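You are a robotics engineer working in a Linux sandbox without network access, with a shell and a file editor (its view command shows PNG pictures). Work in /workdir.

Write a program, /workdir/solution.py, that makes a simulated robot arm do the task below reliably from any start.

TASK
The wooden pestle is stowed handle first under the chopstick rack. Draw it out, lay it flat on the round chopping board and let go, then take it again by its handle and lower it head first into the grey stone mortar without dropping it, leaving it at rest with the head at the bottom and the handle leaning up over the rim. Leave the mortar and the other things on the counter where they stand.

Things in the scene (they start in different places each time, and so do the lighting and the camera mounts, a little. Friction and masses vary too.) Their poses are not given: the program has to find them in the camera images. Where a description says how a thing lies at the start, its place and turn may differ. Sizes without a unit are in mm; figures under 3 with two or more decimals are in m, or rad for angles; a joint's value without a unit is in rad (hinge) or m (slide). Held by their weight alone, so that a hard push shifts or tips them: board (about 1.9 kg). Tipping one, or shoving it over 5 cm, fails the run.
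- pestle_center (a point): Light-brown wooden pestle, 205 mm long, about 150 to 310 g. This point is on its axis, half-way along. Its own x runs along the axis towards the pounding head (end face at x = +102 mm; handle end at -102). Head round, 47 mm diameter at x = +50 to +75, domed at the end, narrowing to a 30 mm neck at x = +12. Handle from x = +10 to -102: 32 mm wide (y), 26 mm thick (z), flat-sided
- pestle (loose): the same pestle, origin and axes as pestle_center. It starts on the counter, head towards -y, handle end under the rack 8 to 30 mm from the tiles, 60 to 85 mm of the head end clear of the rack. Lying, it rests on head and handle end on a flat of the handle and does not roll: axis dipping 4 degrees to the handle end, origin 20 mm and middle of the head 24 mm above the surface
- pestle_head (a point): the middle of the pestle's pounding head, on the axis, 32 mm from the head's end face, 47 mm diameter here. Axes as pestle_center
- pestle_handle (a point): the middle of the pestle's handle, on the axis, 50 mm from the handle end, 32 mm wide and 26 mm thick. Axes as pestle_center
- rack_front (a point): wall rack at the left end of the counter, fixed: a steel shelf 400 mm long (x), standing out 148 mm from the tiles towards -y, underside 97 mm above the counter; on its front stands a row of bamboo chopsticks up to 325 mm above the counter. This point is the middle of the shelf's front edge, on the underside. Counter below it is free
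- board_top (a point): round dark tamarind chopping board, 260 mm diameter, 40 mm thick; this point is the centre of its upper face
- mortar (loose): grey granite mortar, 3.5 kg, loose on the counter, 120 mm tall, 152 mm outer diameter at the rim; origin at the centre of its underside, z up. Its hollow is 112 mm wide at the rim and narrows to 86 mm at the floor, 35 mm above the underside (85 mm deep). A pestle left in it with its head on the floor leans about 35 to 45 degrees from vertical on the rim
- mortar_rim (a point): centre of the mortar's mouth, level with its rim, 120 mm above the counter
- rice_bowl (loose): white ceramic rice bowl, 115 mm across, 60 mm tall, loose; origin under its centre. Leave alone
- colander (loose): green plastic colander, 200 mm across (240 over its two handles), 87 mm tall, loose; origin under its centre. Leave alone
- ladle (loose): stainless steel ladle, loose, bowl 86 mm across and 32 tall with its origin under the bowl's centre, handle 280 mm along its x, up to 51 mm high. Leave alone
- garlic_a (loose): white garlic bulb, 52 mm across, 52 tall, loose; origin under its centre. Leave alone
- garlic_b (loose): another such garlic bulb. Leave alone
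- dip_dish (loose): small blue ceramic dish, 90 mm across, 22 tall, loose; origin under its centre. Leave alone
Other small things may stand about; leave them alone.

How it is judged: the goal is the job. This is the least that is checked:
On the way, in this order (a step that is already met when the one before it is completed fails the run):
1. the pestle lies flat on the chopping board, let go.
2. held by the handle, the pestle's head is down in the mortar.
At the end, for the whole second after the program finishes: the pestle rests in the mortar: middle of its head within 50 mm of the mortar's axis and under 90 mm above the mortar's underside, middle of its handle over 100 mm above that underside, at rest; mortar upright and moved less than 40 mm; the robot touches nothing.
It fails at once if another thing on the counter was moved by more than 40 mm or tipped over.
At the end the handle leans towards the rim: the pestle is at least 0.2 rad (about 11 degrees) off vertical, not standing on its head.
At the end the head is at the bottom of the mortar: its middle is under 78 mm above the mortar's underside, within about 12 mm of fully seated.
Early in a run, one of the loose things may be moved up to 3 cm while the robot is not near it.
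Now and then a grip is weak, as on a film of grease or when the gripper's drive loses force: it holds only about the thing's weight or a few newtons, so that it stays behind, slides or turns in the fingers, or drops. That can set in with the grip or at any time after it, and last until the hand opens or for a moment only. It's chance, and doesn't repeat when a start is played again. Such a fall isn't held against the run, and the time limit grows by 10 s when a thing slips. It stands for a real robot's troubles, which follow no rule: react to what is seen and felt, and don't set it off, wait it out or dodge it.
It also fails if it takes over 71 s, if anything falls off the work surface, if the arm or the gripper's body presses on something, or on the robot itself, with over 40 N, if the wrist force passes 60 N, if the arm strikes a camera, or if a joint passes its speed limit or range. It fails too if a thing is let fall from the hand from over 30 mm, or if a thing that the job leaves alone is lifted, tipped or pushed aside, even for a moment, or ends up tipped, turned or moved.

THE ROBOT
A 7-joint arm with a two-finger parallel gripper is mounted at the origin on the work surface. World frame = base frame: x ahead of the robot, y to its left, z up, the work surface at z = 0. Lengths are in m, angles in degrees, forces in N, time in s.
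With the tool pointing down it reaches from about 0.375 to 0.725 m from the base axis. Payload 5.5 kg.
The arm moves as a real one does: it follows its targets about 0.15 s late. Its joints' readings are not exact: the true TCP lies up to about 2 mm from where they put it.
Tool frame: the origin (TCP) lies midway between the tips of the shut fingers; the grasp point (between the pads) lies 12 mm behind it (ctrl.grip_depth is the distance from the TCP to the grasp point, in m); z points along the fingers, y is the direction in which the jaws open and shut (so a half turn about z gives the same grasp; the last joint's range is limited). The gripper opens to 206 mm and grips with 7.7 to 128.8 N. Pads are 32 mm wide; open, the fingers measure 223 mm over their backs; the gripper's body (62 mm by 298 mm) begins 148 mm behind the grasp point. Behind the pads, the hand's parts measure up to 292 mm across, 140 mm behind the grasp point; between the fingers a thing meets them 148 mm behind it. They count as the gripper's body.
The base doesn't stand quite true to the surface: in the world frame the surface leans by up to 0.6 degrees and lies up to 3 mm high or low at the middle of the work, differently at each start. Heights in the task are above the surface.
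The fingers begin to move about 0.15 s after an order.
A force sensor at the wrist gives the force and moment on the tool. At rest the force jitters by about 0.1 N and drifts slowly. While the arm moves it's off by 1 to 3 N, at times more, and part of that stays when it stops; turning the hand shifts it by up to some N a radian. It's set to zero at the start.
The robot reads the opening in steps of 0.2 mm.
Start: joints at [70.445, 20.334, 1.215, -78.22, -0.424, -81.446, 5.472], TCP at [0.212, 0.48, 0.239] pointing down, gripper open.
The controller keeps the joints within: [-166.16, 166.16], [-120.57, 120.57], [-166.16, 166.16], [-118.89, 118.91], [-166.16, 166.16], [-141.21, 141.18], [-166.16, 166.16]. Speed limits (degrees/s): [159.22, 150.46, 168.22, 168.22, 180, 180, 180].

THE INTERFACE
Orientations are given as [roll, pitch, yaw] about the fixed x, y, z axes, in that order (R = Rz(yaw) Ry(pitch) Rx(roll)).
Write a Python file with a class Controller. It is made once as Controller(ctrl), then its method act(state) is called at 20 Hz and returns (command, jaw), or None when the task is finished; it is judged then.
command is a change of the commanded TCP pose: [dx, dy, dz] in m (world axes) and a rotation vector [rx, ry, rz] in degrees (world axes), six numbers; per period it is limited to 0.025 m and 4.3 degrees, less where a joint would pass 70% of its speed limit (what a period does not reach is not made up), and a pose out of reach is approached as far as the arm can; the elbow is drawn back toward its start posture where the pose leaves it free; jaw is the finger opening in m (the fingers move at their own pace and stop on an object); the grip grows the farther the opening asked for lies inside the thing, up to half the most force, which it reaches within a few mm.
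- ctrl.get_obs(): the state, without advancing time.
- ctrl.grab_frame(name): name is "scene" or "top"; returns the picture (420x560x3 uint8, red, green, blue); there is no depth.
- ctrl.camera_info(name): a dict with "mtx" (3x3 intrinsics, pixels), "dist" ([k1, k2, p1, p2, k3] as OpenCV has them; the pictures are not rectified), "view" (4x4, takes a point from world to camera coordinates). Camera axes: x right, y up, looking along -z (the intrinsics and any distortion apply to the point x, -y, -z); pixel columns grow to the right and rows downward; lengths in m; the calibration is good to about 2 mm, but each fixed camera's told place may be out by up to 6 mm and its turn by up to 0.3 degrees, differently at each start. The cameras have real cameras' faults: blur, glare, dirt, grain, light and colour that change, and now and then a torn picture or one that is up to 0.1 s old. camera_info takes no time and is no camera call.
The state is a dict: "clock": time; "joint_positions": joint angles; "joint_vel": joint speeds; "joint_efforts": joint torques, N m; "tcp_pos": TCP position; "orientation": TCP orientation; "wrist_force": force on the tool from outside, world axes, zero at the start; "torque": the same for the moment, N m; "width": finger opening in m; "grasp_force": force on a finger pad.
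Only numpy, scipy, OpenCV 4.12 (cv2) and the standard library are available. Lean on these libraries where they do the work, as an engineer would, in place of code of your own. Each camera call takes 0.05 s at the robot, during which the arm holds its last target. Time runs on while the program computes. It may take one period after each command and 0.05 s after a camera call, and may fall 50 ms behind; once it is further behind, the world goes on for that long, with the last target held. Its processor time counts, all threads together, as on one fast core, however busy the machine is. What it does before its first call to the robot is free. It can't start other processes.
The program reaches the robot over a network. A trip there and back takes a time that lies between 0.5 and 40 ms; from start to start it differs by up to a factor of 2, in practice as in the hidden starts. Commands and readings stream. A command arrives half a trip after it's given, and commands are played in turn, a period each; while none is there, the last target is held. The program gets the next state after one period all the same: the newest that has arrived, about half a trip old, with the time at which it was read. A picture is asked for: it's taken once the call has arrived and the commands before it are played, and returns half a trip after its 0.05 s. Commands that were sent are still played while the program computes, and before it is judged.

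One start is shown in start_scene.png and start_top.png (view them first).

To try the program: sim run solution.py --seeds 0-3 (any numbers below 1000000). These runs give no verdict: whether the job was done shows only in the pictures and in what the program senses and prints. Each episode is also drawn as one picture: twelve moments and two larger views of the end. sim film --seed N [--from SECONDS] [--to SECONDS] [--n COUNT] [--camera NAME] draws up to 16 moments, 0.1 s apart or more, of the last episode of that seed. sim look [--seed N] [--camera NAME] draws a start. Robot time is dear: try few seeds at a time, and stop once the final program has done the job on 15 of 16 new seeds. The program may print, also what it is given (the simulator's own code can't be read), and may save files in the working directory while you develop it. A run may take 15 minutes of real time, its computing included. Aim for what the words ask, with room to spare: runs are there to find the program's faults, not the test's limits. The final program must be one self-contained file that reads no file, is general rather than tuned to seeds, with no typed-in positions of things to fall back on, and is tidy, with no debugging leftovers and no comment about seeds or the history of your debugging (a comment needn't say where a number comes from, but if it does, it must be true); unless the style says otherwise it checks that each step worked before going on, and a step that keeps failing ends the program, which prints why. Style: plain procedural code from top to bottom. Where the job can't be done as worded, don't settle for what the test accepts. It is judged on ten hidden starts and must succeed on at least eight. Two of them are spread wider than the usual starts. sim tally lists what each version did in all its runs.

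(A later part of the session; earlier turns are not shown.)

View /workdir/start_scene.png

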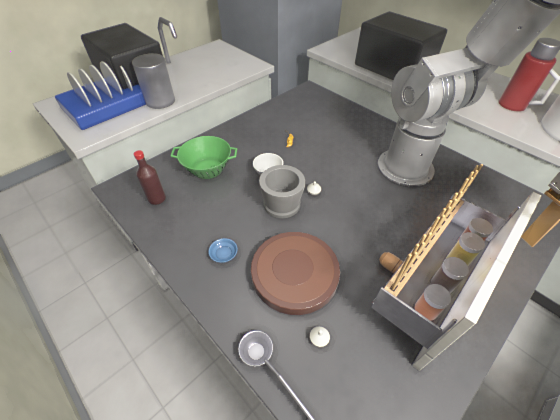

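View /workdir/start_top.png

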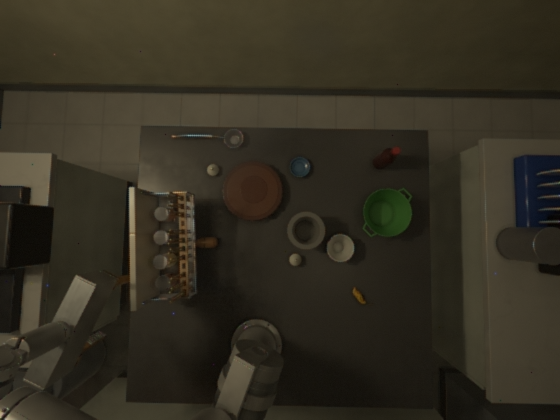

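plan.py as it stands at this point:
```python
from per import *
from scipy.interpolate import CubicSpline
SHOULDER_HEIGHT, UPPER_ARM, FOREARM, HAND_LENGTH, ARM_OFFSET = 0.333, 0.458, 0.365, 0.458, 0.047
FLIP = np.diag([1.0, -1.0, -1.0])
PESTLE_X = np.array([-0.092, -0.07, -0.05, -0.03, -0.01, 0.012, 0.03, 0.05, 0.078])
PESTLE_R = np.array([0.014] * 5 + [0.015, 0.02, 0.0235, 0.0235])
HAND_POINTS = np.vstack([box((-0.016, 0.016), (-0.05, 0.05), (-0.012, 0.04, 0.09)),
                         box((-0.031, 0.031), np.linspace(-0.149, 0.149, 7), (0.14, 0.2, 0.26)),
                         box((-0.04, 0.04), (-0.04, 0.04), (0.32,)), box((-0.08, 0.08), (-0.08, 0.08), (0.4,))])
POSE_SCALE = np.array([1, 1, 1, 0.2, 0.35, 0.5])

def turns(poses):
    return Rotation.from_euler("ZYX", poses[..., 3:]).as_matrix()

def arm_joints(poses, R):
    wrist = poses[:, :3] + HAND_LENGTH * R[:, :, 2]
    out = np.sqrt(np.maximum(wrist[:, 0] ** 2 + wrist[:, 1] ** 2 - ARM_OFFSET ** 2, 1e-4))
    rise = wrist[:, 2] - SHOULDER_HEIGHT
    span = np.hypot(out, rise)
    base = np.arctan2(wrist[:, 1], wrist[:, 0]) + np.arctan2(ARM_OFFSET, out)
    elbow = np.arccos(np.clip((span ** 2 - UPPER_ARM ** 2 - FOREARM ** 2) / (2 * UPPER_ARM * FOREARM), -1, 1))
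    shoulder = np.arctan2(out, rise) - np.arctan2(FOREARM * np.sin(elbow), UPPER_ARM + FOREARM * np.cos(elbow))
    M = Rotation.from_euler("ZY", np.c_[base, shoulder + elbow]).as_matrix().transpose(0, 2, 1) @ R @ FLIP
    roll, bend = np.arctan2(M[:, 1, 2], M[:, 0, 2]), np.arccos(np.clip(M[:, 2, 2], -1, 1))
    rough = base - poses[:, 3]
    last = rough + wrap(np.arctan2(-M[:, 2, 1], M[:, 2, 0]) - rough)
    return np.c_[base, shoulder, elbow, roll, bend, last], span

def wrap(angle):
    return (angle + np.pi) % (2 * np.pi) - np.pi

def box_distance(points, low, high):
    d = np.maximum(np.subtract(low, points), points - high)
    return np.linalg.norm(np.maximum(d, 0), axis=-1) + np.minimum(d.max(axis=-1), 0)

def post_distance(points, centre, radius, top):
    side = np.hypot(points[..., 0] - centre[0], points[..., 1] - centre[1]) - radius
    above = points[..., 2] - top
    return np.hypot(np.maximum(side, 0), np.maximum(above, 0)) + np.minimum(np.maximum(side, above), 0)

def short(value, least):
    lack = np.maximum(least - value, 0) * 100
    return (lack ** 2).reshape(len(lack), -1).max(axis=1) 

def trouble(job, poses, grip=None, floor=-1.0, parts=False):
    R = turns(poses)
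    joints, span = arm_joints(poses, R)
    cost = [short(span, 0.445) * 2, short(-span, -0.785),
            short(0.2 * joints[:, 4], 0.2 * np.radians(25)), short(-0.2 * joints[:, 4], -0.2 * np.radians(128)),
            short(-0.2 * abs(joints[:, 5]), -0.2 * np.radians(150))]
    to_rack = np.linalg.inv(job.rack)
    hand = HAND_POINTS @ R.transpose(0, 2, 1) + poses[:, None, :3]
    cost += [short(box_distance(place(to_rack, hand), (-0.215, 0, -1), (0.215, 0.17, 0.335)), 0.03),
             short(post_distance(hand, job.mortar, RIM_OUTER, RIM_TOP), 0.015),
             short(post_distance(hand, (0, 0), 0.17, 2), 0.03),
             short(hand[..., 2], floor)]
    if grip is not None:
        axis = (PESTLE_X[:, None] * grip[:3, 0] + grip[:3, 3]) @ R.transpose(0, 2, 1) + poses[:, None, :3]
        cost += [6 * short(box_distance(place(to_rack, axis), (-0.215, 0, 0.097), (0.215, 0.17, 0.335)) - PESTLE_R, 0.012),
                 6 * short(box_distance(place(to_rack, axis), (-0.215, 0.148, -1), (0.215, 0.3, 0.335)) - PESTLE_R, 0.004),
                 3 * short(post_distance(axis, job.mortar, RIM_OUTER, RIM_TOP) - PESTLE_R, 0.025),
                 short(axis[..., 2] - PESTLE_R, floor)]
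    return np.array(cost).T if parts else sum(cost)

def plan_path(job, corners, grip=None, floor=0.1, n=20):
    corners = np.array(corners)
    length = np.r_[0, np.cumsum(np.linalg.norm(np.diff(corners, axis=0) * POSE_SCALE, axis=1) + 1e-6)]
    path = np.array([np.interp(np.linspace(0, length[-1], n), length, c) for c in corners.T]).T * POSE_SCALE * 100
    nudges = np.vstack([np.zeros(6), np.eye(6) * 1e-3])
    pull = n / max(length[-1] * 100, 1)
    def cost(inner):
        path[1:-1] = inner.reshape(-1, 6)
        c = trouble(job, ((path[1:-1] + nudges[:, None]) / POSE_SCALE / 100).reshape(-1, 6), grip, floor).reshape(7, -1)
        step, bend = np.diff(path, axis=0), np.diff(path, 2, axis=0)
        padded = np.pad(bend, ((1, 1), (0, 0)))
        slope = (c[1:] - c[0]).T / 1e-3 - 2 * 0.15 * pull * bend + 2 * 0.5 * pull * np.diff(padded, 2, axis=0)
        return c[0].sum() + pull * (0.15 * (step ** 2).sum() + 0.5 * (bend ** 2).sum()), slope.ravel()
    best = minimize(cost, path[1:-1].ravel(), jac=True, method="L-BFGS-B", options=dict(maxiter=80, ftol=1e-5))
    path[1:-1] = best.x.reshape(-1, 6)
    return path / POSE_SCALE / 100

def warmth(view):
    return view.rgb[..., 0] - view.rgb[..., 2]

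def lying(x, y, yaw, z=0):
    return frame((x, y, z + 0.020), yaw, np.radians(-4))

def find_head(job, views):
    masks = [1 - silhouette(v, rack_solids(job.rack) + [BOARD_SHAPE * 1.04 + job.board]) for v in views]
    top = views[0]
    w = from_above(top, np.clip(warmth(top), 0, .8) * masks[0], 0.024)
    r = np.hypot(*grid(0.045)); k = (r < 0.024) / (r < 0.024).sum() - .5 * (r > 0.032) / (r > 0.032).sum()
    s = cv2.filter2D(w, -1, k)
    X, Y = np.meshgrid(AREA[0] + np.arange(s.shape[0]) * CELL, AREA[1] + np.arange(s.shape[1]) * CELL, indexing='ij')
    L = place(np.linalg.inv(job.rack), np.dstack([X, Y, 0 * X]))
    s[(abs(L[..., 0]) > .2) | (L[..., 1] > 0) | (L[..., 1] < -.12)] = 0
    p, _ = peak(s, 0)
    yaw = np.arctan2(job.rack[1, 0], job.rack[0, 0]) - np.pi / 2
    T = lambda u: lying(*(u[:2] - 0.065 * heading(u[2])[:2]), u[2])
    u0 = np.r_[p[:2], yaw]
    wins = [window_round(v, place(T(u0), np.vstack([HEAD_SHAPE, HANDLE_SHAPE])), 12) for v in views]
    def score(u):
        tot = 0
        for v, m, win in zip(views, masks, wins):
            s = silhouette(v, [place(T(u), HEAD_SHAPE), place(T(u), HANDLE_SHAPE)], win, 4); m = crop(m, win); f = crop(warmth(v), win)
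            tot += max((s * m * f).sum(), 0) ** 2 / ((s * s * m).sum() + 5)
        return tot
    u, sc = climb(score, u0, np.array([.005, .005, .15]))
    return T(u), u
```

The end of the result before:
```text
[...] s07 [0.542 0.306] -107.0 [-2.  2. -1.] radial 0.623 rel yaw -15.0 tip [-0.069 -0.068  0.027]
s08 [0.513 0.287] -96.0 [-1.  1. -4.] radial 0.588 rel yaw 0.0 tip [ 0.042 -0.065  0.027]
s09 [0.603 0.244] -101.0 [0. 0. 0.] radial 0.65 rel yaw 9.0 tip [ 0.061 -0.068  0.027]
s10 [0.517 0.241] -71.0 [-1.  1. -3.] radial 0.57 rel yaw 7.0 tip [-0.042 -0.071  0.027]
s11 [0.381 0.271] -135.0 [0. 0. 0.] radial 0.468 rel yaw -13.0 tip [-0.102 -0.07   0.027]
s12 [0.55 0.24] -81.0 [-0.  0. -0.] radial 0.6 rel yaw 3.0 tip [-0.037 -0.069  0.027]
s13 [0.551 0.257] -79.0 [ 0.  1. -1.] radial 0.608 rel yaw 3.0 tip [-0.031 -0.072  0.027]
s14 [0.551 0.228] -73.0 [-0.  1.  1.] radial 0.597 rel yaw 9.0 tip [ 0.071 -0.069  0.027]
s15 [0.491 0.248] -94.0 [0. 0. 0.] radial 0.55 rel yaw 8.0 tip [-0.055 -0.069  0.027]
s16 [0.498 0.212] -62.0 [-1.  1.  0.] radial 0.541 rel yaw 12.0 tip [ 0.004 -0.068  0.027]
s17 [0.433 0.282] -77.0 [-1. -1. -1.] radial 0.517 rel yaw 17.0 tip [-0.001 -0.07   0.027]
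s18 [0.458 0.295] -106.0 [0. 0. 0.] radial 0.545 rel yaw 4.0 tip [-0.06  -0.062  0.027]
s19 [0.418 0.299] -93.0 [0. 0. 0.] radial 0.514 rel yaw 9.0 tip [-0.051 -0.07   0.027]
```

```bash
cd /workdir; cat > main0.py <<'E'

PERIOD = 0.05
def note(job, *a): print("%.1f" % job.state["clock"], *a)

def measured_pose(job):
    R = Rotation.from_euler("xyz", job.state["orientation"], degrees=True).as_matrix() @ FLIP
    pose = np.r_[job.state["tcp_pos"] + job.ctrl.grip_depth * R[:, 2], Rotation.from_matrix(R).as_euler("ZYX")]
    joints = np.radians(job.state["joint_positions"])
    rough = joints[0] + joints[2] - joints[6]
    pose[3] = rough + wrap(pose[3] - rough)
    return pose

def matrix(pose):
    T = np.eye(4); T[:3, :3] = turns(pose); T[:3, 3] = pose[:3]
    return T

def moved(pose, offset):
    return pose + np.r_[offset, 0, 0, 0]

def backed(pose, d):
    return moved(pose, d * turns(pose)[:, 2])

def command(job, pose):
    turn = Rotation.from_matrix(turns(pose) @ turns(job.pose).T).as_rotvec(degrees=True)
    step = np.r_[pose[:3] - job.pose[:3], turn]
    job.pose = pose
    yield step, job.jaw

def wait(job, seconds):
    for _ in range(round(seconds / PERIOD)):
        yield from command(job, job.pose)

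def settle(job):
    yield from wait(job, 0.25)
    for _ in range(12):
        if np.abs(job.state["joint_vel"]).max() < 2.5: break
        yield from wait(job, PERIOD)

def follow(job, path, speed=0.35, limit=20.0):
    path = np.vstack([job.pose, path])
    path = path[np.r_[True, np.abs(np.diff(path, axis=0)).max(axis=1) > 1e-6]]
    if len(path) < 2: return True
    fine = CubicSpline(np.linspace(0, 1, len(path)), path, bc_type="natural")(np.linspace(0, 1, 100))
    step = np.diff(fine, axis=0)
    joints = np.abs(np.diff(arm_joints(fine, turns(fine))[0], axis=0)) / np.radians([70, 70, 75, 85, 85, 95])
    times = np.max([np.linalg.norm(step[:, :3], axis=1) / speed, np.linalg.norm(step[:, 3:], axis=1) / min(np.radians(75), speed * 6), joints.max(axis=1)], axis=0)
    times = np.r_[0, np.cumsum(times)]
    ramp = np.hanning(2 + int(np.clip(speed * 60, 3, 13)))
    clock = np.convolve(np.ones(int(times[-1] / PERIOD) + 1), ramp).cumsum()
    rest = job.state["wrist_force"].copy()
    for t in clock / clock[-1] * times[-1]:
        yield from command(job, np.array([np.interp(t, times, c) for c in fine.T]))
        if np.linalg.norm(job.state["wrist_force"] - rest) > limit:
            note(job, 'contact', (job.state["wrist_force"] - rest).round(1), measured_pose(job).round(4), job.pose.round(4))
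            yield from command(job, measured_pose(job))
            return False
    return True

def look(job, tag, n=4):
    out = []
    fr = {}
    for name in ("top", "scene"):
        fr[name] = [job.ctrl.grab_frame(name) for _ in range(n)]
        out.append(mkview(fr[name], job.ctrl.camera_info(name), job.shift[name]))
    job.rec.append((tag, fr, {k: job.ctrl.camera_info(k) for k in fr}, dict(job.shift), job.state, job.pose))
    return out

def set_jaw(job, opening):
    job.jaw = opening
    yield from wait(job, 0.3)
    for _ in range(30):
        before = job.state["width"]
        yield from wait(job, 0.1)
        if abs(job.state["width"] - before) < 0.0005: break

def poses_for(target, grip_points, yaws, tilts):
    """Hand poses holding"""

def grasp_options(point, yaw, leans, skews=(0.0,)):
    return np.array([(*point, yaw + skew + k * np.pi, lean * (-1) ** k, 0.0) for k in range(-2, 3) for lean in leans for skew in skews])

def hand_poses_for(point_in_pestle, point, yaws, pitch, grip):
    T = frame(np.zeros(3), 0, pitch); T[:3, 3] = -T[:3, :3] @ point_in_pestle
    H = T @ np.linalg.inv(grip)
    angles = Rotation.from_matrix(H[:3, :3]).as_euler("ZYX")
    return np.c_[Rotation.from_euler("z", yaws).apply(H[:3, 3]) + point, angles + np.outer(yaws, (1, 0, 0))]

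def sight_blocked(job, poses, points, eye):
    R = turns(poses)
    joints, _ = arm_joints(poses, R)
    wrist = poses[:, :3] + HAND_LENGTH * R[:, :, 2]
    elbow = Rotation.from_euler("ZY", joints[:, :2]).apply((0, 0.05, UPPER_ARM)) + SHOULDER_HEIGHT * UP
    balls = np.array([(0, y, 0.2) for y in (-0.12, -0.06, 0, 0.06, 0.12)] + [(0, 0, 0.3), (0, 0, 0.38), (0,.045,.09),(0,-.045,.09),(0,.045,.02),(0,-.045,.02)]) @ R.transpose(0, 2, 1) + poses[:, None, :3]
    balls = np.concatenate([balls, np.linspace(wrist, elbow, 5, axis=1)], axis=1)
    radii = np.array([0.06] * 5 + [0.05, 0.07] + [.03]*4 + [0.12] * 5)
    rays = eye - points; rays /= np.linalg.norm(rays, axis=1, keepdims=True)
    d = balls[:, :, None] - points
    along = np.maximum((d * rays).sum(-1), 0)
    gap = np.linalg.norm(d - along[..., None] * rays, axis=-1) - radii[:, None]
    return np.clip(1 - gap.min(axis=1) / 0.02, 0, 1).mean(axis=1)

def vantage(job, near, points, weights):
    offs = np.arange(-0.3, 0.31, 0.06)
    c = np.array([(near[0] + dx, near[1] + dy, z, near[3], t, 0) for dx in offs for dy in offs for z in (0.2, 0.28) for t in (near[4], 0)])
    cost = trouble(job, c) + 10 * np.linalg.norm((c - near) * POSE_SCALE, axis=1)
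    for name, w in weights.items():
        cost += w * sight_blocked(job, c, points, np.linalg.inv(job.ctrl.camera_info(name)["view"])[:3, 3])
    return c[np.argmin(cost)]

def travel(job, corners, grip=None, floor=0.1, speed=0.35):
    path = plan_path(job, [job.pose, *corners], grip, floor)
    note(job, 'plan', trouble(job, path, grip, floor, True).max(0).round(1))
    ok = yield from follow(job, path, speed)
    yield from settle(job)
    note(job, 'arrived', ((measured_pose(job) - job.pose) * [1e3, 1e3, 1e3, 57, 57, 57]).round(1), job.state['joint_positions'].round(), job.state['width'], job.state['grasp_force'])
    return ok

def axis_points(T, xs):
    return np.outer(xs, T[:3, 0]) + T[:3, 3]

def yaw_of(T):
    return np.arctan2(T[1, 0], T[0, 0])

def head_grasp(job, T):
    c = grasp_options(place(T, np.array([0.066, 0, 0.002])), yaw_of(T), np.radians(np.arange(0, 31, 2.5)))
    cost = trouble(job, c) + .3 * abs(c[:, 3] - job.pose[3]) + 2 * abs(abs(c[:, 4]) - np.radians(20))
    note(job, 'grasp cost', cost.min())
    return c[np.argmin(cost)]

def do_the_job(job):
    job.pose = measured_pose(job); job.jaw = 0.08
    job.shift = dict(top=np.zeros(3), scene=np.zeros(3))
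    V = look(job, 'start')
    job.rack, _ = find_rack(V[0])
    b0, _ = find_board(V[0], rack_solids(job.rack)); b1, _ = find_board(V[1], rack_solids(job.rack), b0)
    job.board = 0.6 * b0 + 0.4 * b1
    job.shift = dict(top=job.board - b0, scene=job.board - b1)
    job.rack[:3, 3] += job.shift['top']
    for v, s in zip(V, job.shift.values()): v.P = v.P @ frame(-s)
    job.mortar = peak(sum(rim_scores(V[0])), 0)[0]
    T, u = find_head(job, V)
    note(job, u, job.mortar, job.board)
    g = head_grasp(job, T)
    v = vantage(job, backed(g, 0.1), axis_points(T, [0.01, 0.05, 0.1]), dict(top=10))
    yield from follow(job, [moved(job.pose, 0.03 * UP)])
    yield from travel(job, [np.r_[job.pose[:2], 0.38, job.pose[3:]], np.r_[v[:2], 0.38, v[3:]], v])
    V = look(job, 'second')
    T, u = find_head(job, V); note(job, u)
    g = head_grasp(job, T)
    yield from travel(job, [backed(g, 0.06)], floor=0.06)
    ok = yield from follow(job, [g], 0.06, 8)
    yield from settle(job)
    yield from set_jaw(job, 0.0)
    note(job, 'grip', ok, job.state['width'], job.state['grasp_force'], job.state['wrist_force'].round(1))
    grip = np.linalg.inv(matrix(g)) @ T
    yield from follow(job, [moved(job.pose, 0.033 * UP)], 0.12)
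    yaws = np.radians(np.arange(-360, 360, 5))
    c = hand_poses_for(np.zeros(3), job.board + (BOARD_TOP + 0.020) * UP, yaws, np.radians(-4), grip)
    cost = trouble(job, c, grip) + abs(c[:, 3] - job.pose[3])
    cost += np.array([trouble(job, grasp_options(job.board + 0.06 * UP - 0.052 * heading(y), y, [np.radians(-22)])).min() for y in yaws])
    lay = c[np.argmin(cost)]; note(job, 'lay', cost.min(), np.degrees(lay[3:]))
    out = -job.rack[:3, 1]
    yield from travel(job, [moved(job.pose, 0.14 * out + 0.025 * UP), moved(lay, 0.04 * UP)], grip, 0.058, 0.2)
    job.grip = grip
    look(job, 'held_head')
    yield from follow(job, [moved(lay, 0.012 * UP)], 0.08)
    yield from settle(job)
    ok = yield from follow(job, [moved(lay, -0.010 * UP)], 0.015, 4)
    yield from settle(job)
    note(job, 'laid', ok, job.pose[2] - lay[2], job.state['wrist_force'])
    T = matrix(job.pose) @ grip
    yield from set_jaw(job, 0.08)
    yield from follow(job, [backed(job.pose, 0.06)], 0.2)
    # handle
    c = grasp_options(place(T, np.array([-0.052, 0, 0.0])), yaw_of(T), np.radians(np.arange(-40, 1, 5)))
    best = None
    LEAN = np.radians(30)
    HEAD = np.array([0.075, 0, 0])
    for g, c0 in zip(c, trouble(job, c)):
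        if c0 > 20: continue
        grip = np.linalg.inv(matrix(g)) @ T
        m = hand_poses_for(HEAD, job.mortar + 0.061 * UP, yaws, np.pi / 2 - LEAN, grip)
        cost = c0 + trouble(job, m) + trouble(job, m + np.r_[0, 0, 0.11, 0, 0, 0]) + 0.6 * abs(m[:, 3] - g[3]) + abs(g[3] - job.pose[3]) + abs(abs(g[4]) - .4)
        k = np.argmin(cost)
        if best is None or cost[k] < best[0]: best = cost[k], g, grip, yaws[k]
    cost, g, grip, yaw = best
    note(job, 'handle', cost, np.degrees(g[3:]), np.degrees(yaw))
    v = vantage(job, backed(g, 0.1), np.vstack([axis_points(T, [-.1, -.05, 0, 0.05, 0.1]), job.mortar + 0.12 * UP]), dict(top=5, scene=5))
    yield from travel(job, [v])
    V = look(job, 'board'); job.rec[-1] += (T,)
    m = peak(sum(rim_scores(V[0])) + sum(rim_scores(V[1])), 0); note(job, 'mortar', m); job.mortar = m[0]
    job.jaw = 0.07
    yield from travel(job, [backed(g, 0.06)], floor=0.09)
    yield from follow(job, [moved(g, 0.012 * UP)], 0.08, 8)
    yield from settle(job)
    ok = yield from follow(job, [moved(g, -0.012 * UP)], 0.015, 4)
    yield from follow(job, [moved(job.pose, 0.003 * UP)], 0.05)
    yield from set_jaw(job, 0.0)
    note(job, 'grip', ok, job.pose[2] - g[2], job.state['width'], job.state['grasp_force'], job.state['wrist_force'].round(1))
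    grip = np.linalg.inv(matrix(job.pose)) @ T
    seat = job.mortar + 0.061 * UP + 0.006 * heading(yaw)
    m = hand_poses_for(HEAD, seat, np.array([yaw]), np.pi / 2 - LEAN, grip)[0]
    yield from follow(job, [moved(job.pose, 0.04 * UP)], 0.15)
    yield from travel(job, [np.r_[job.pose[:2], 0.24, job.pose[3:]], moved(m, 0.11 * UP)], grip, 0.1, 0.25)
    look(job, 'held_handle'); job.rec[-1] += (matrix(job.pose) @ grip,)
    yield from follow(job, [moved(m, 0.016 * UP)], 0.08, 8)
    yield from settle(job)
    ok = yield from follow(job, [moved(m, -0.015 * UP)], 0.015, 4)
    note(job, 'seat', ok, job.pose[2] - m[2])
    yield from follow(job, [moved(job.pose, 0.002 * UP)], 0.05)
    yield from settle(job)
    head = place(matrix(job.pose) @ grip, HEAD)
    path = [hand_poses_for(HEAD, head, np.array([yaw]), np.pi / 2 - l, grip)[0] for l in np.radians([34, 38, 42, 46])]
    ok = yield from follow(job, path, 0.025, 4)
    yield from settle(job)
    T = matrix(job.pose) @ grip
    note(job, 'lean', ok, np.degrees(np.arccos(-T[2, 0])), job.state['wrist_force'])
    yield from set_jaw(job, 0.07)
    yield from follow(job, [backed(job.pose, 0.07)], 0.15)
    v = vantage(job, job.pose, axis_points(T, [-.1, -.05, 0, 0.05, 0.1]), dict(top=5, scene=5))
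    yield from travel(job, [v], floor=.22)
    look(job, 'end'); job.rec[-1] += (T,)

import pickle, time
class Controller:
    def __init__(self, ctrl):
        self.job = SimpleNamespace(ctrl=ctrl, rec=[], log=[])
        self.steps = do_the_job(self.job)
    def act(self, state):
        self.job.state = state
        r = next(self.steps, None)
        self.job.log.append((state, self.job.pose, self.job.jaw))
        if r is None:
            f = '/workdir/data/r%d.pkl' % time.time_ns(); print(f)
            pickle.dump({k: v for k, v in vars(self.job).items() if k != 'ctrl'}, open(f, 'wb'))
        return r
E
(cat per.py; tail -n +2 plan.py; cat main0.py) > dev.py
cat > mock.py <<'E'
import sys,pickle,importlib,numpy as np,time
from scipy.spatial.transform import Rotation as Ro
np.set_printoptions(suppress=True,linewidth=200,precision=3)
OFF=np.array([[0,0,.333],[0,.0998,0],[0,0,.4582],[0,-.0826,0],[0,0,.3654],[0,-.0638,0],[0,0,0]]);SG=[1,1,1,-1,1,-1,1]
LIM=np.radians([166.16,120.57,166.16,118.9,166.16,141.2,166.16]);VL=np.radians([159,150,168,168,180,180,180])*.7*.05
def fk(q):
    p=np.zeros(3);R=np.eye(3);o=[];ax=[]
    for i,a in enumerate('zyzyzyz'):
        p=p+R@OFF[i];v=R[:,2 if a=='z' else 1]*SG[i];o.append(p);ax.append(v);R=Ro.from_rotvec(v*q[i]).as_matrix()@R
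    p=p+R[:,2]*.4692;ax=np.array(ax)
    return p,R@np.diag([-1,-1,1.]),np.vstack([np.cross(ax,p-np.array(o)).T,ax.T])
class C:
    grip_depth=.0115
    def __init__(s,d):s.d=d;s.k=0
    def grab_frame(s,n):s.k+=1;return s.d[n][s.k%6]
    def camera_info(s,n):return s.d[n+'_i']
def run(mod,seed):
    d=pickle.load(open('data/s%02d.pkl'%seed,'rb'));q=np.radians(d['st']['joint_positions']);q0=q.copy();c=mod.Controller(C(d));t=0;worst=0;vmax=0;Q=[]
    while 1:
        p,R,J=fk(q)
        st=dict(clock=t,joint_positions=np.degrees(q),joint_vel=np.zeros(7),tcp_pos=p,orientation=Ro.from_matrix(R).as_euler('xyz',degrees=True),wrist_force=np.zeros(3),torque=np.zeros(3),width=.047,grasp_force=60)
        c.job.state=st;r=next(c.steps,None)
        if r is None:break
        pt=p+r[0][:3];Rt=Ro.from_rotvec(r[0][3:],degrees=True).as_matrix()@R;qs=q.copy()
        for i in range(4):
            p,R,J=fk(q);e=np.r_[pt-p,Ro.from_matrix(Rt@R.T).as_rotvec()];Ji=J.T@np.linalg.inv(J@J.T+1e-5*np.eye(6))
            q=np.clip(q+Ji@e+(i==0)*.01*(np.eye(7)-Ji@J)@(q0-q),-LIM,LIM)
        vmax=max(vmax,(abs(q-qs)/VL).max());worst=max(worst,np.linalg.norm(fk(q)[0]-pt));t+=.05;Q.append(q)
    print('SEED',seed,'t',round(t,1),'vmax',round(vmax,2),'err',round(worst,4),np.degrees(np.abs(Q).max(0)).round(),np.degrees(np.abs(Q).min(0)).round()[[3,5]])
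if __name__=='__main__':
    mod=importlib.import_module('dev')
    for s in sys.argv[1:]:
        run(mod,int(s))
E
python3 mock.py 0 11; python3 mock.py $(seq 1 19) | grep SEED
```

```text
0.0 [ 0.447  0.318 -1.853] [ 0.576 -0.23   0.   ] [0.679 0.009 0.   ]
0.0 grasp cost 10.793577121936186
0.8 plan [ 0.   0.   0.   0.   0.  55.8  0.   0.   0. ]
3.4 arrived [-1.  -3.3 -0.5  0.  -0.   0. ] [  31.    9.  -30. -105.   23.  -64.  -82.] 0.047 60
3.4 [ 0.447  0.318 -1.821]
3.4 grasp cost 9.871389112192741
3.4 plan [0.  0.  0.  0.  0.  1.9 0.  0.  0. ]
5.1 arrived [-0.9 -3.4 -0.5  0.  -0.   0. ] [  38.   25.  -15. -103.   28.  -45.  -69.] 0.047 60
6.9 grip True 0.047 60 [0. 0. 0.]
7.6 lay 0.011545425953065402 [ 75.  -17.5   0. ]
7.6 plan [0.  0.  0.  0.  0.  9.8 0.  0.  2.1 0.1 0.  0.  6.5]
10.8 arrived [-0.9 -3.4 -0.5  0.  -0.   0. ] [-14.  42.   2. -65.  17. -73. -93.] 0.047 60
13.7 laid True -0.010000000000000002 [0. 0. 0.]
15.0 handle 0.05093414960113448 [75. 20.  0.] -105.00000000000001
15.0 plan [0.  0.  0.  0.  0.  0.  0.  0.  0.1]
16.6 arrived [ 1.   3.8 -0.7  0.  -0.  -0. ] [ 26.  42.  -0. -58. -15. -93. -49.] 0.047 60
16.6 mortar (array([ 0.58, -0.23,  0.  ]), 2.8287155628204346)
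16.6 plan [0.  1.6 0.  0.  0.  0.  0.  0.  0.2]
18.1 arrived [ 1.   3.8 -0.7  0.  -0.  -0. ] [ 19.  61.   8. -34. -23. -98. -52.] 0.047 60
21.7 grip True -0.009000000000000001 0.047 60 [0. 0. 0.]
22.5 plan [ 0.   0.   0.   0.   0.   0.   0.   0.  15.5  0.   0.   0.   9.3]
24.8 arrived [-2.1 -7.7 -3.2  0.  -0.  -0. ] [ -48.   44.   18.  -48.   30. -103. -105.] 0.047 60
28.8 seat True -0.015000000000000013
31.7 lean True 45.99999999999998 [0. 0. 0.]
33.1 plan [ 0.   0.   0.   0.   0.   0.   0.   0.  21.3]
34.6 arrived [-1.4 -5.2 -1.3  0.  -0.  -0. ] [ -45.   50.   15.  -37.   15. -103. -107.] 0.047 60
SEED 0 t 34.6 vmax 0.76 err 0.0 [ 70.  61.  31. 106.  30. 106. 115.] [34. 36.]
0.0 [ 0.384  0.273 -2.354] [ 0.584 -0.386  0.   ] [ 0.541 -0.008  0.   ]
0.0 grasp cost 11.342829396491263
0.8 plan [0. 0. 0. 0. 0. 0. 0. 0. 0.]
2.3 arrived [-1.1 -1.1 -0.1 -0.  -0.  -0. ] [  72.    4.  -12. -109.   -1.  -60.   16.] 0.047 60
2.3 [ 0.384  0.273 -2.353]
2.3 grasp cost 11.129703623035383
2.3 plan [0.  0.  0.  0.  0.  4.7 0.  0.  0. ]
3.8 arrived [-1.1 -1.1 -0.1  0.  -0.  -0. ] [  53.   20.  -15. -110.    9.  -44.  -13.] 0.047 60
5.7 grip True 0.047 60 [0. 0. 0.]
6.4 lay 1.1381514901595438 [-20.   -7.5   0. ]
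6.4 plan [0.  0.  0.  0.  0.  8.6 0.  0.  1.5 0.1 0.  0.  6.5]
8.8 arrived [-1.4  0.5 -0.1  0.  -0.  -0. ] [  35.   27.  -32. -102.   14.  -49.   18.] 0.047 60
11.7 laid True -0.010000000000000002 [0. 0. 0.]
13.1 handle 0.15840603695418198 [-20.  25.   0.] -190.0
13.1 plan [0. 0. 0. 0. 0. 0. 0. 0. 0.]
14.4 arrived [-0. -0.  0.  0. -0. -0.] [ 45.  17. -33. -97.  10. -70.  30.] 0.047 60
14.4 mortar (array([ 0.584, -0.39 ,  0.   ]), 2.712566375732422)
14.4 plan [ 0.  13.   0.   0.   0.   0.   0.   0.   0.5]
16.7 arrived [ 4.1 -1.6 -1.2  0.  -0.  -0. ] [  -6.   71.   19.   -9.   -9. -124.   21.] 0.047 60
20.4 grip True -0.009000000000000001 0.047 60 [0. 0. 0.]
21.2 plan [ 0.   0.5  0.   0.   0.   0.   0.   0.  16.2  0.   0.   0.   9.3]
23.9 arrived [-7.6  1.3 -2.7  0.  -0.  -0. ] [-35.  22.  -8. -84.  32. -43. -49.] 0.047 60
27.9 seat True -0.014999999999999986
30.8 lean True 46.0 [0. 0. 0.]
32.2 plan [ 0.   0.   0.   0.   0.   0.   0.   0.  18.2]
33.7 arrived [-4.9  0.8 -1.   0.  -0.  -0. ] [-22.  22. -20. -90.  24. -51. -42.] 0.047 60
SEED 11 t 33.7 vmax 0.89 err 0.0004 [ 74.  75.  33. 113.  47. 127.  66.] [ 2. 31.]
SEED 1 t 34.8 vmax 0.71 err 0.0 [ 70.  51.  30. 107.  32. 106. 118.] [36. 45.]
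SEED 2 t 33.8 vmax 0.9 err 0.0 [ 70.  63.  42. 111.  20. 121.  49.] [31. 17.]
SEED 3 t 33.9 vmax 0.74 err 0.0 [ 70.  39.  25. 101.  31. 111. 145.] [66. 49.]
SEED 4 t 34.0 vmax 0.89 err 0.0 [ 70.  55.  27. 118.  36. 107. 132.] [38. 39.]
SEED 5 t 33.6 vmax 0.74 err 0.0 [ 70.  54.  20. 104.  29. 113. 117.] [35. 54.]
SEED 6 t 33.1 vmax 0.6 err 0.0 [ 70.  53.  18.  96.  31. 100. 102.] [36. 51.]
SEED 7 t 34.6 vmax 0.74 err 0.0 [ 70.  49.  26. 104.  29. 110. 120.] [35. 44.]
SEED 8 t 33.7 vmax 0.7 err 0.0 [ 72.  51.  17.  97.  25. 113. 118.] [36. 49.]
SEED 9 t 34.0 vmax 0.71 err 0.0 [ 70.  56.  22. 101.  28. 109. 143.] [53. 53.]
SEED 10 t 88.6 vmax 5.07 err 0.0422 [ 91. 111. 166. 119. 106. 141. 127.] [0. 3.]
SEED 11 t 33.7 vmax 0.89 err 0.0004 [ 74.  75.  33. 113.  47. 127.  66.] [ 2. 31.]
SEED 12 t 34.3 vmax 0.68 err 0.0 [ 70.  50.  21. 106.  27. 109. 118.] [37. 51.]
SEED 13 t 33.8 vmax 0.7 err 0.0 [ 70.  51.  15. 111.  27. 117. 130.] [34. 49.]
SEED 14 t 34.4 vmax 0.73 err 0.0 [ 70.  52.  24. 104.  29. 108. 119.] [35. 52.]
SEED 15 t 34.5 vmax 0.87 err 0.0 [ 70.  49.  30. 108.  32.  95. 122.] [40. 47.]
SEED 16 t 34.6 vmax 0.74 err 0.0 [ 70.  52.  21. 104.  34. 106. 139.] [40. 42.]
SEED 17 t 34.4 vmax 0.9 err 0.0 [ 77.  49.  32. 112.  30. 100. 128.] [40. 48.]
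SEED 18 t 33.8 vmax 0.67 err 0.0 [ 70.  52.  16. 111.  26. 110. 115.] [37. 41.]
SEED 19 t 33.5 vmax 0.73 err 0.0 [ 73.  51.  17. 109.  27. 102. 119.] [36. 40.]
```

```bash
cd /workdir; python3 mock.py 10; python3 - <<'E'
s=open('main0.py').read()
s=s.replace("step = np.r_[pose[:3] - job.pose[:3], turn]","step = np.r_[(backed(pose, -job.ctrl.grip_depth) - backed(job.pose, -job.ctrl.grip_depth))[:3], turn]")
s=s.replace("return moved(pose, d * turns(pose)[:, 2])","return moved(pose, d * turns(pose)[..., 2])").replace("return pose + np.r_[offset, 0, 0, 0]","return pose + np.concatenate([offset, np.zeros_like(offset)], axis=-1)")
s=s.replace("moved(job.pose, 0.03 * UP)])","np.r_[job.pose[:2], 0.37, job.pose[3:]]])").replace("[np.r_[job.pose[:2], 0.38, job.pose[3:]], np.r_[v[:2], 0.38","[np.r_[v[:2], 0.38")
s=s.replace("cost += np.array([trouble(job, grasp_options(job.board + 0.06 * UP - 0.052 * heading(y), y, [np.radians(-22)])).min() for y in yaws])",
"""for i in np.flatnonzero(cost < cost.min() + 3):
        o = grasp_options(job.board + 0.06 * UP - 0.052 * heading(yaws[i]), yaws[i], np.radians([-25, -18, -10]))
        cost[i] += (trouble(job, o) + trouble(job, backed(o, 0.06)) + 3 * abs(abs(o[:, 4]) - np.radians(25)) + abs(o[:, 3] - c[i, 3])).min() - 10""")
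s=s.replace("zip(c, trouble(job, c))","zip(c, trouble(job, c) + trouble(job, backed(c, 0.06)))")
open('main0.py','w').write(s)
s=open('plan.py').read()
s=s.replace("(-0.215, 0, -1), (0.215, 0.17, 0.335)), 0.03)","(-0.215, 0, 0.08), (0.215, 0.17, 0.335)), 0.03)").replace("short(-span, -0.785)","2 * short(-span, -0.78)")
open('plan.py','w').write(s)
E
(cat per.py; tail -n +2 plan.py; cat main0.py) > dev.py;  python3 mock.py $(seq 0 19) | grep -E "SEED|cost|lay|handle"
```

```text
0.0 [ 0.515  0.243 -1.237] [ 0.388 -0.23   0.   ] [0.461 0.042 0.   ]
0.0 grasp cost 4.485085798557135
0.8 plan [0. 0. 0. 0. 0. 0. 0. 0. 0.]
3.6 arrived [ 0.8 -2.4 -0.3 -0.   0.  -0. ] [   5.   26.  -19.  -81.   19.  -82. -126.] 0.047 60
3.6 [ 0.515  0.243 -1.241]
3.6 grasp cost 4.218962350293649
3.6 plan [0.  0.  0.  0.  0.  0.5 0.  0.  0. ]
5.3 arrived [ 0.8 -2.4 -0.3 -0.   0.  -0. ] [  22.   35.   -6.  -83.   18.  -64. -100.] 0.047 60
7.2 grip True 0.047 60 [0. 0. 0.]
7.9 lay 2.965583718148969 [-60.  -12.5   0. ]
7.9 plan [0.  0.  0.  0.  0.  4.  0.  0.  1.8 0.1 0.  0.  6.5]
11.5 arrived [-1.2  2.1 -0.3 -0.   0.  -0. ] [ 67.  42. -56. -98.  26. -55.  65.] 0.047 60
14.3 laid True -0.010000000000000002 [0. 0. 0.]
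15.7 handle 0.40285145591739213 [-60.  25.   0.] 85.0
15.7 plan [0. 0. 0. 0. 0. 0. 0. 0. 0.]
16.9 arrived [-0. -0.  0. -0.  0. -0.] [ 61.  27. -50. -91.  22. -72.  67.] 0.047 60
16.9 mortar (array([ 0.388, -0.23 ,  0.   ]), 3.0635743141174316)
16.9 plan [0.  0.  0.  0.  0.  0.  0.  0.  0.5]
18.6 arrived [ 2.4 -4.2 -1.1 -0.  -0.   0. ] [ -3.  49. -23. -66.  32. -90.  32.] 0.047 60
22.2 grip True -0.009000000000000001 0.047 60 [0. 0. 0.]
23.0 plan [ 0.   0.   0.   0.   0.   0.   0.   0.  16.2  0.   0.   0.   9.3]
25.5 arrived [ 0.6  7.2 -2.6 -0.  -0.   0. ] [ 45.  41. -64. -98.  -3. -57.  86.] 0.047 60
29.5 seat True -0.015000000000000013
81.6 lean True 46.0 [0. 0. 0.]
83.0 plan [  11.8    0.     0.     0.  1553.7    0.2    0.   281.3   18.2]
88.6 arrived [ 181.2  570.5  585.7  -32.2   -5.4 -140.7] [ 26. 111. -11. 115.  74. -37. -40.] 0.047 60
SEED 10 t 88.6 vmax 5.07 err 0.0422 [ 91. 111. 166. 119. 106. 141. 127.] [0. 3.]
0.0 grasp cost 4.2971918002231595
3.4 grasp cost 1.9611105263161717
7.7 lay -9.837012500753632 [ 85.  -22.5   0. ]
15.0 handle 0.03633231299858236 [85. 25.  0.] -95.0
SEED 0 t 34.7 vmax 0.75 err 0.0 [ 70.  59.  28. 109.  38. 110. 123.] [40. 34.]
0.0 grasp cost 0.2752953519903798
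3.5 grasp cost 0.22022370019158324
7.6 lay -9.970374419804811 [ 75. -25.   0.]
15.1 handle 0.298131700797732 [75. 25.  0.] -130.0
SEED 1 t 35.2 vmax 0.81 err 0.0 [ 70.  50.  27. 108.  42. 105. 133.] [37. 41.]
0.0 grasp cost 3.8217314438897345
2.8 grasp cost 1.886781776480096
6.9 lay -9.539091429087302 [ 55. -15.   0.]
13.6 handle 0.13820061220085061 [55. 15.  0.] -125.00000000000001
SEED 2 t 33.4 vmax 0.72 err 0.0 [ 70.  46.  16. 112.  45. 100. 120.] [47. 29.]
0.0 grasp cost 0.14124411288485192
3.5 grasp cost 0.0006001694477642871
7.6 lay -9.969763416213535 [ 95. -20.   0.]
14.4 handle 0.036332312998582715 [95. 25.  0.] -85.0
SEED 3 t 33.9 vmax 0.73 err 0.0 [ 70.  38.  27. 101.  32. 111. 145.] [60. 49.]
0.0 grasp cost 0.8610924124544278
3.8 grasp cost 0.6204562669595708
7.8 lay -9.875397902708437 [105. -30.   0.]
14.6 handle 0.4028514559173915 [105.  25.   0.] -110.0
SEED 4 t 34.3 vmax 0.81 err 0.0 [ 70.  49.  22. 117.  31. 104. 136.] [40. 44.]
0.0 grasp cost 0.12167527970612435
3.5 grasp cost 0.0013002386651527642
7.7 lay -9.62768270145251 [ 90. -20.   0.]
14.5 handle 0.155653904720794 [90. 20.  0.] -100.0
SEED 5 t 34.2 vmax 0.82 err 0.0 [ 70.  51.  22. 104.  32. 107. 123.] [42. 54.]
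0.0 grasp cost 0.011995064193107073
3.5 grasp cost 0.0033191790684624187
7.6 lay -9.595701085355817 [ 70. -20.   0.]
14.4 handle 0.20801378228062423 [70. 20.  0.] -125.00000000000001
SEED 6 t 34.2 vmax 0.7 err 0.0 [ 70.  53.  20.  99.  31. 100. 102.] [37. 42.]
0.0 grasp cost 0.40366171953921803
3.5 grasp cost 0.3583378359804438
7.5 lay -9.982232768362511 [ 75.  -27.5   0. ]
14.9 handle 0.03633231299858236 [75. 25.  0.] -105.00000000000001
SEED 7 t 35.0 vmax 0.74 err 0.0 [ 70.  49.  21. 103.  42. 110. 129.] [38. 38.]
0.0 grasp cost 0.09611276955953228
3.3 grasp cost 0.005383952573667401
7.4 lay -9.97389486301746 [ 85. -20.   0.]
14.6 handle 0.1338841803293171 [85. 25.  0.] -100.0
SEED 8 t 34.2 vmax 0.82 err 0.0 [ 70.  50.  28. 101.  33. 112. 123.] [37. 45.]
0.0 grasp cost 0.3251156066429761
3.7 grasp cost 0.27983405930993377
7.8 lay -9.999426895007414 [ 80. -25.   0.]
14.6 handle 0.03633231299858236 [80. 25.  0.] -100.0
SEED 9 t 34.6 vmax 0.75 err 0.0 [ 70.  55.  17.  94.  32. 109. 143.] [53. 49.]
0.0 grasp cost 0.24248275884985696
3.7 grasp cost 0.016179021673911054
7.9 lay -9.581904369146907 [110. -20.   0.]
14.5 handle 0.204720627662409 [110.  15.   0.] -75.0
SEED 10 t 34.1 vmax 0.82 err 0.0 [ 70.  48.  23. 114.  26. 122. 146.] [52. 44.]
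0.0 grasp cost 11.342829396491263
2.8 grasp cost 11.129703623035383
6.8 lay -9.210914360239322 [45.  -7.5  0. ]
13.8 handle 0.22546707480056707 [45. 10.  0.] -135.0
SEED 11 t 34.0 vmax 0.58 err 0.0 [ 72.  54.  16. 113.  45. 100. 110.] [43. 35.]
0.0 grasp cost 0.20857857319848258
3.5 grasp cost 0.022964367487686498
7.7 lay -9.971621317745669 [100. -20.   0.]
14.5 handle 0.298131700797732 [100.  25.   0.] -105.00000000000001
SEED 12 t 34.1 vmax 0.84 err 0.0 [ 70.  48.  25. 107.  30. 104. 126.] [44. 51.]
0.0 grasp cost 0.17740345180664416
3.7 grasp cost 0.0005791821787559437
7.9 lay -9.996994999647544 [100. -20.   0.]
14.8 handle 0.298131700797732 [100.  25.   0.] -105.00000000000001
SEED 13 t 34.6 vmax 0.71 err 0.0 [ 70.  49.  17. 111.  30. 112. 128.] [41. 49.]
0.0 grasp cost 0.3357617007670197
3.6 grasp cost 0.13620793876344106
7.7 lay -9.873472037657544 [100.  -22.5   0. ]
15.0 handle 0.4028514559173915 [100.  25.   0.] -115.0
SEED 14 t 34.8 vmax 0.8 err 0.0 [ 70.  58.  23.  85.  28. 103. 124.] [32. 56.]
0.0 grasp cost 0.34728107038838973
3.5 grasp cost 0.1789285029515344
7.6 lay -9.960742173925173 [ 90.  -22.5   0. ]
14.8 handle 0.4552113334772216 [90. 25.  0.] -130.0
SEED 15 t 34.8 vmax 0.82 err 0.0 [ 70.  49.  24. 109.  34. 100. 131.] [40. 46.]
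0.0 grasp cost 0.6194671049569171
3.7 grasp cost 0.2497966145597103
7.8 lay -9.868907192371054 [110. -25.   0.]
14.7 handle 0.40285145591739213 [110.  25.   0.] -105.00000000000001
SEED 16 t 34.5 vmax 0.84 err 0.0 [ 70.  57.  25.  96.  30. 105. 139.] [37. 50.]
0.0 grasp cost 0.5610156070047801
3.5 grasp cost 0.37005421122397203
7.5 lay -9.958292916314218 [105.  -27.5   0. ]
14.4 handle 0.4552113334772217 [105.  25.   0.] -115.0
SEED 17 t 34.4 vmax 0.84 err 0.0 [ 70.  49.  23. 113.  38. 100. 134.] [40. 49.]
0.0 grasp cost 0.5207688961535735
3.3 grasp cost 0.46889614965149745
7.4 lay -9.986502902276277 [ 75.  -22.5   0. ]
14.9 handle 0.1934119456780721 [75. 25.  0.] -119.99999999999999
SEED 18 t 34.8 vmax 0.85 err 0.0 [ 70.  52.  33. 108.  40. 105. 114.] [43. 35.]
0.0 grasp cost 0.18450030584420873
3.3 grasp cost 0.07985678952156974
7.3 lay -9.960055840744042 [ 85. -20.   0.]
14.8 handle 0.20801378228062373 [85. 20.  0.] -110.0
SEED 19 t 34.5 vmax 0.82 err 0.0 [ 70.  53.  30. 109.  35. 102. 127.] [37. 39.]
```

```bash
cd /workdir; sed -i 's|^    ok = yield from follow(job, path, 0.025, 4)|    path = np.array(path); path[:, 3] = job.pose[3]\n&|' main0.py; (cat per.py; tail -n +2 plan.py; cat main0.py) > dev.py; sim run dev.py --seeds 2-3
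```

```text
seed 2: stopped at 29.79 s: the arm or the gripper's body pressed on something with over 40 N (gripper body/arm wrist3 on rack_c5) (29.79 s, 1.55 s of it while the program computed)
  peaks (forces smoothed over 0.04 s; joint_speed as a share of its limit): {'wrist_N': 46.38, 'joint_speed': 0.72}
  printed:
    0.0 [ 0.45502892  0.27702971 -2.28718653] [ 0.52  -0.294  0.   ] [0.50462211 0.02510256 0.        ]
    0.0 grasp cost 2.341500904921089
    2.4 plan [0. 0. 0. 0. 0. 0. 0. 0. 0.]
    4.3 arrived [-0.5  0.5 -0.2  0.1  0.1 -0. ] [  65.    2.  -13. -112.   -0.  -51.    3.] 0.080013 0.0
    4.3 [ 0.45535225  0.27787562 -2.30605165]
    4.3 grasp cost 3.126626974552888
    4.3 plan [0.  0.  0.  0.  0.  1.1 0.  0.  0. ]
    6.4 arrived [ 0.8  0.3  2.   0.  -0.2 -0.1] [  43.   20.  -13. -110.   15.  -36.  -28.] 0.080013 0.0
    8.4 grip True 0.045466 64.37547835388159 [-0.7 -0.4  0. ]
    9.1 lay -9.50909077508512 [ 55. -15.   0.]
    9.1 plan [0.  0.  0.  0.  0.  2.3 0.  0.  2.  0.1 0.  0.  6.5]
    11.7 arrived [-0.6  1.7  0.5  0.2 -0.   0. ] [  -3.   19.  -11. -106.   22.  -52.  -81.] 0.045466 64.36956170623489
    14.3 contact [-6.  -3.4 26.7] [ 4.672e-01 -2.850e-02  6.390e-02  9.600e-01 -2.629e-01 -2.000e-04] [ 0.4669 -0.0287  0.061   0.9599 -0.2618  0.    ]
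    14.7 laid False -0.002720725985727701 [-11.52996876  -3.38248365  44.11536604]
    16.2 handle 0.13827648843279558 [55.00056591 15.          0.        ] 235.0
    16.2 plan [0. 0. 0. 0. 0. 0. 0. 0. 0.]
    18.1 arrived [-0.  -1.9  1.7 -0.2 -0.1 -0.1] [  25.   30.    5.  -61.   -9. -102.  -26.] 0.080013 0.0
    18.1 mortar (array([ 0.524, -0.298,  0.   ]), 2.8686819076538086)
    18.1 plan [0. 0. 0. 0. 0. 0. 0. 0. 0.]
    20.1 arrived [ 0.5  1.9  0.8  0.1 -0.1 -0. ] [ 19.  39.   2. -73. -10. -80. -31.] 0.069989 0.0
    22.3 contact [-0.7  4.3 24.8] [5.350e-01 6.750e-02 5.530e-02 9.590e-01 2.607e-01 1.000e-04] [0.5347 0.0678 0.0523 0.9599 0.2618 0.    ]
    23.1 grip False 0.004529135584227906 0.031682999999999996 87.96135825872625 [ 0.6 -0.4 25. ]
    23.5 contact [ -0.1   0.1 -27.9] [0.5339 0.0672 0.0561 0.9583 0.263  0.0018] [5.350e-01 6.750e-02 7.240e-02 9.590e-01 2.607e-01 1.000e-04]
    23.5 plan [1.30000e+00 0.00000e+00 0.00000e+00 0.00000e+00 1.27386e+04 2.00000e-01
     0.00000e+00 0.00000e+00 3.57000e+01 0.00000e+00 0.00000e+00 0.00000e+00
     4.27000e+01]
    29.8 contact [-20.1 -64.1  26.1] [ 0.476   0.1352  0.1591  4.4299 -0.6041  0.7865] [ 0.4464 -0.105   0.2202  5.1191 -0.5579  0.4217]
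seed 3: stopped at 32.31 s: the arm or the gripper's body pressed on something with over 40 N (32.31 s, 1.34 s of it while the program computed)
  peaks (forces smoothed over 0.04 s; joint_speed as a share of its limit): {'wrist_N': 43.37, 'joint_speed': 0.72}
  printed:
    0.0 [ 0.47321046  0.21707718 -1.51143339] [ 0.368 -0.234  0.   ] [ 0.51187802 -0.04108586  0.        ]
    0.0 grasp cost 0.14254419961989254
    2.3 plan [0. 0. 0. 0. 0. 0. 0. 0. 0.]
    5.5 arrived [ 0.2  0.4  0.4 -0.  -0.1  0. ] [   5.   16.  -15.  -95.   25.  -76. -111.] 0.080013 0.0
    5.5 [ 0.47298753  0.21733627 -1.49743368]
    5.5 grasp cost 0.004199914603862376
    5.5 plan [0. 0. 0. 0. 0. 0. 0. 0. 0.]
    7.5 arrived [ 0.1  2.1  1.1  0.1 -0.1 -0.1] [  12.   27.   -3.  -98.   26.  -56. -100.] 0.080013 0.0
    9.5 grip True 0.045824 64.40004162675905 [-0.6 -0.6  1.6]
    10.2 lay -9.986096189183998 [ 95. -20.   0.]
    10.2 plan [0.  0.  0.  0.  0.  0.  0.  0.  2.3 0.1 0.  0.  6.5]
    12.8 arrived [ 0.5  1.2  0.7  0.2 -0.  -0. ] [ -24.   35.    3.  -80.   17.  -75. -122.] 0.045824 64.40039238954341
    15.3 contact [ 0.1 -2.3 10. ] [ 5.1790e-01 -1.0620e-01  6.5300e-02  1.6576e+00 -3.5000e-01 -2.0000e-04] [ 0.5176 -0.1065  0.0625  1.6581 -0.3491  0.    ]
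    15.6 laid False -0.0012769280411505796 [-5.7766855  -3.09268351 22.79571214]
    17.2 handle 0.036743129627104874 [94.97095329 25.          0.        ] 275.0
    17.2 plan [0. 0. 0. 0. 0. 0. 0. 0. 0.]
    19.2 arrived [ 0.9 -1.2  1.3 -0.1  0.1 -0.1] [ 31.  26.  -0. -88. -23. -78. -57.] 0.080013 0.0
    19.2 mortar (array([ 0.372, -0.234,  0.   ]), 2.7974853515625)
    19.2 plan [0. 0. 0. 0. 0. 0. 0. 0. 0.]
    21.1 arrived [ 0.6  0.8  1.1 -0.1 -0.1 -0.1] [ 32.  32.  -4. -96. -23. -65. -54.] 0.069989 0.0
    23.4 contact [-0.6  4.8 21.8] [ 0.509   0.0117  0.0539  1.657   0.4349 -0.0021] [0.5077 0.0109 0.0507 1.6576 0.4363 0.    ]
    24.3 grip False 0.0016633214169119934 0.031861999999999994 66.56680591953368 [0.4 0.7 2.9]
    25.1 plan [6.00000e-01 0.00000e+00 0.00000e+00 0.00000e+00 1.48479e+04 4.00000e-01
     0.00000e+00 1.31000e+01 4.30000e+00 0.00000e+00 0.00000e+00 0.00000e+00
     4.60000e+00]
    32.3 contact [-50.2  32.2  29.7] [ 0.0865  0.1693  0.2712  5.1787 -0.347   0.4242] [ 0.1373  0.1162  0.2659  5.5955 -0.3899  0.3572]
seed 2 drawn, picture: /workdir/pics/film_25_2.png
seed 3 drawn, picture: /workdir/pics/film_25_3.png
2 run
```

View /workdir/pics/film_25_3.png

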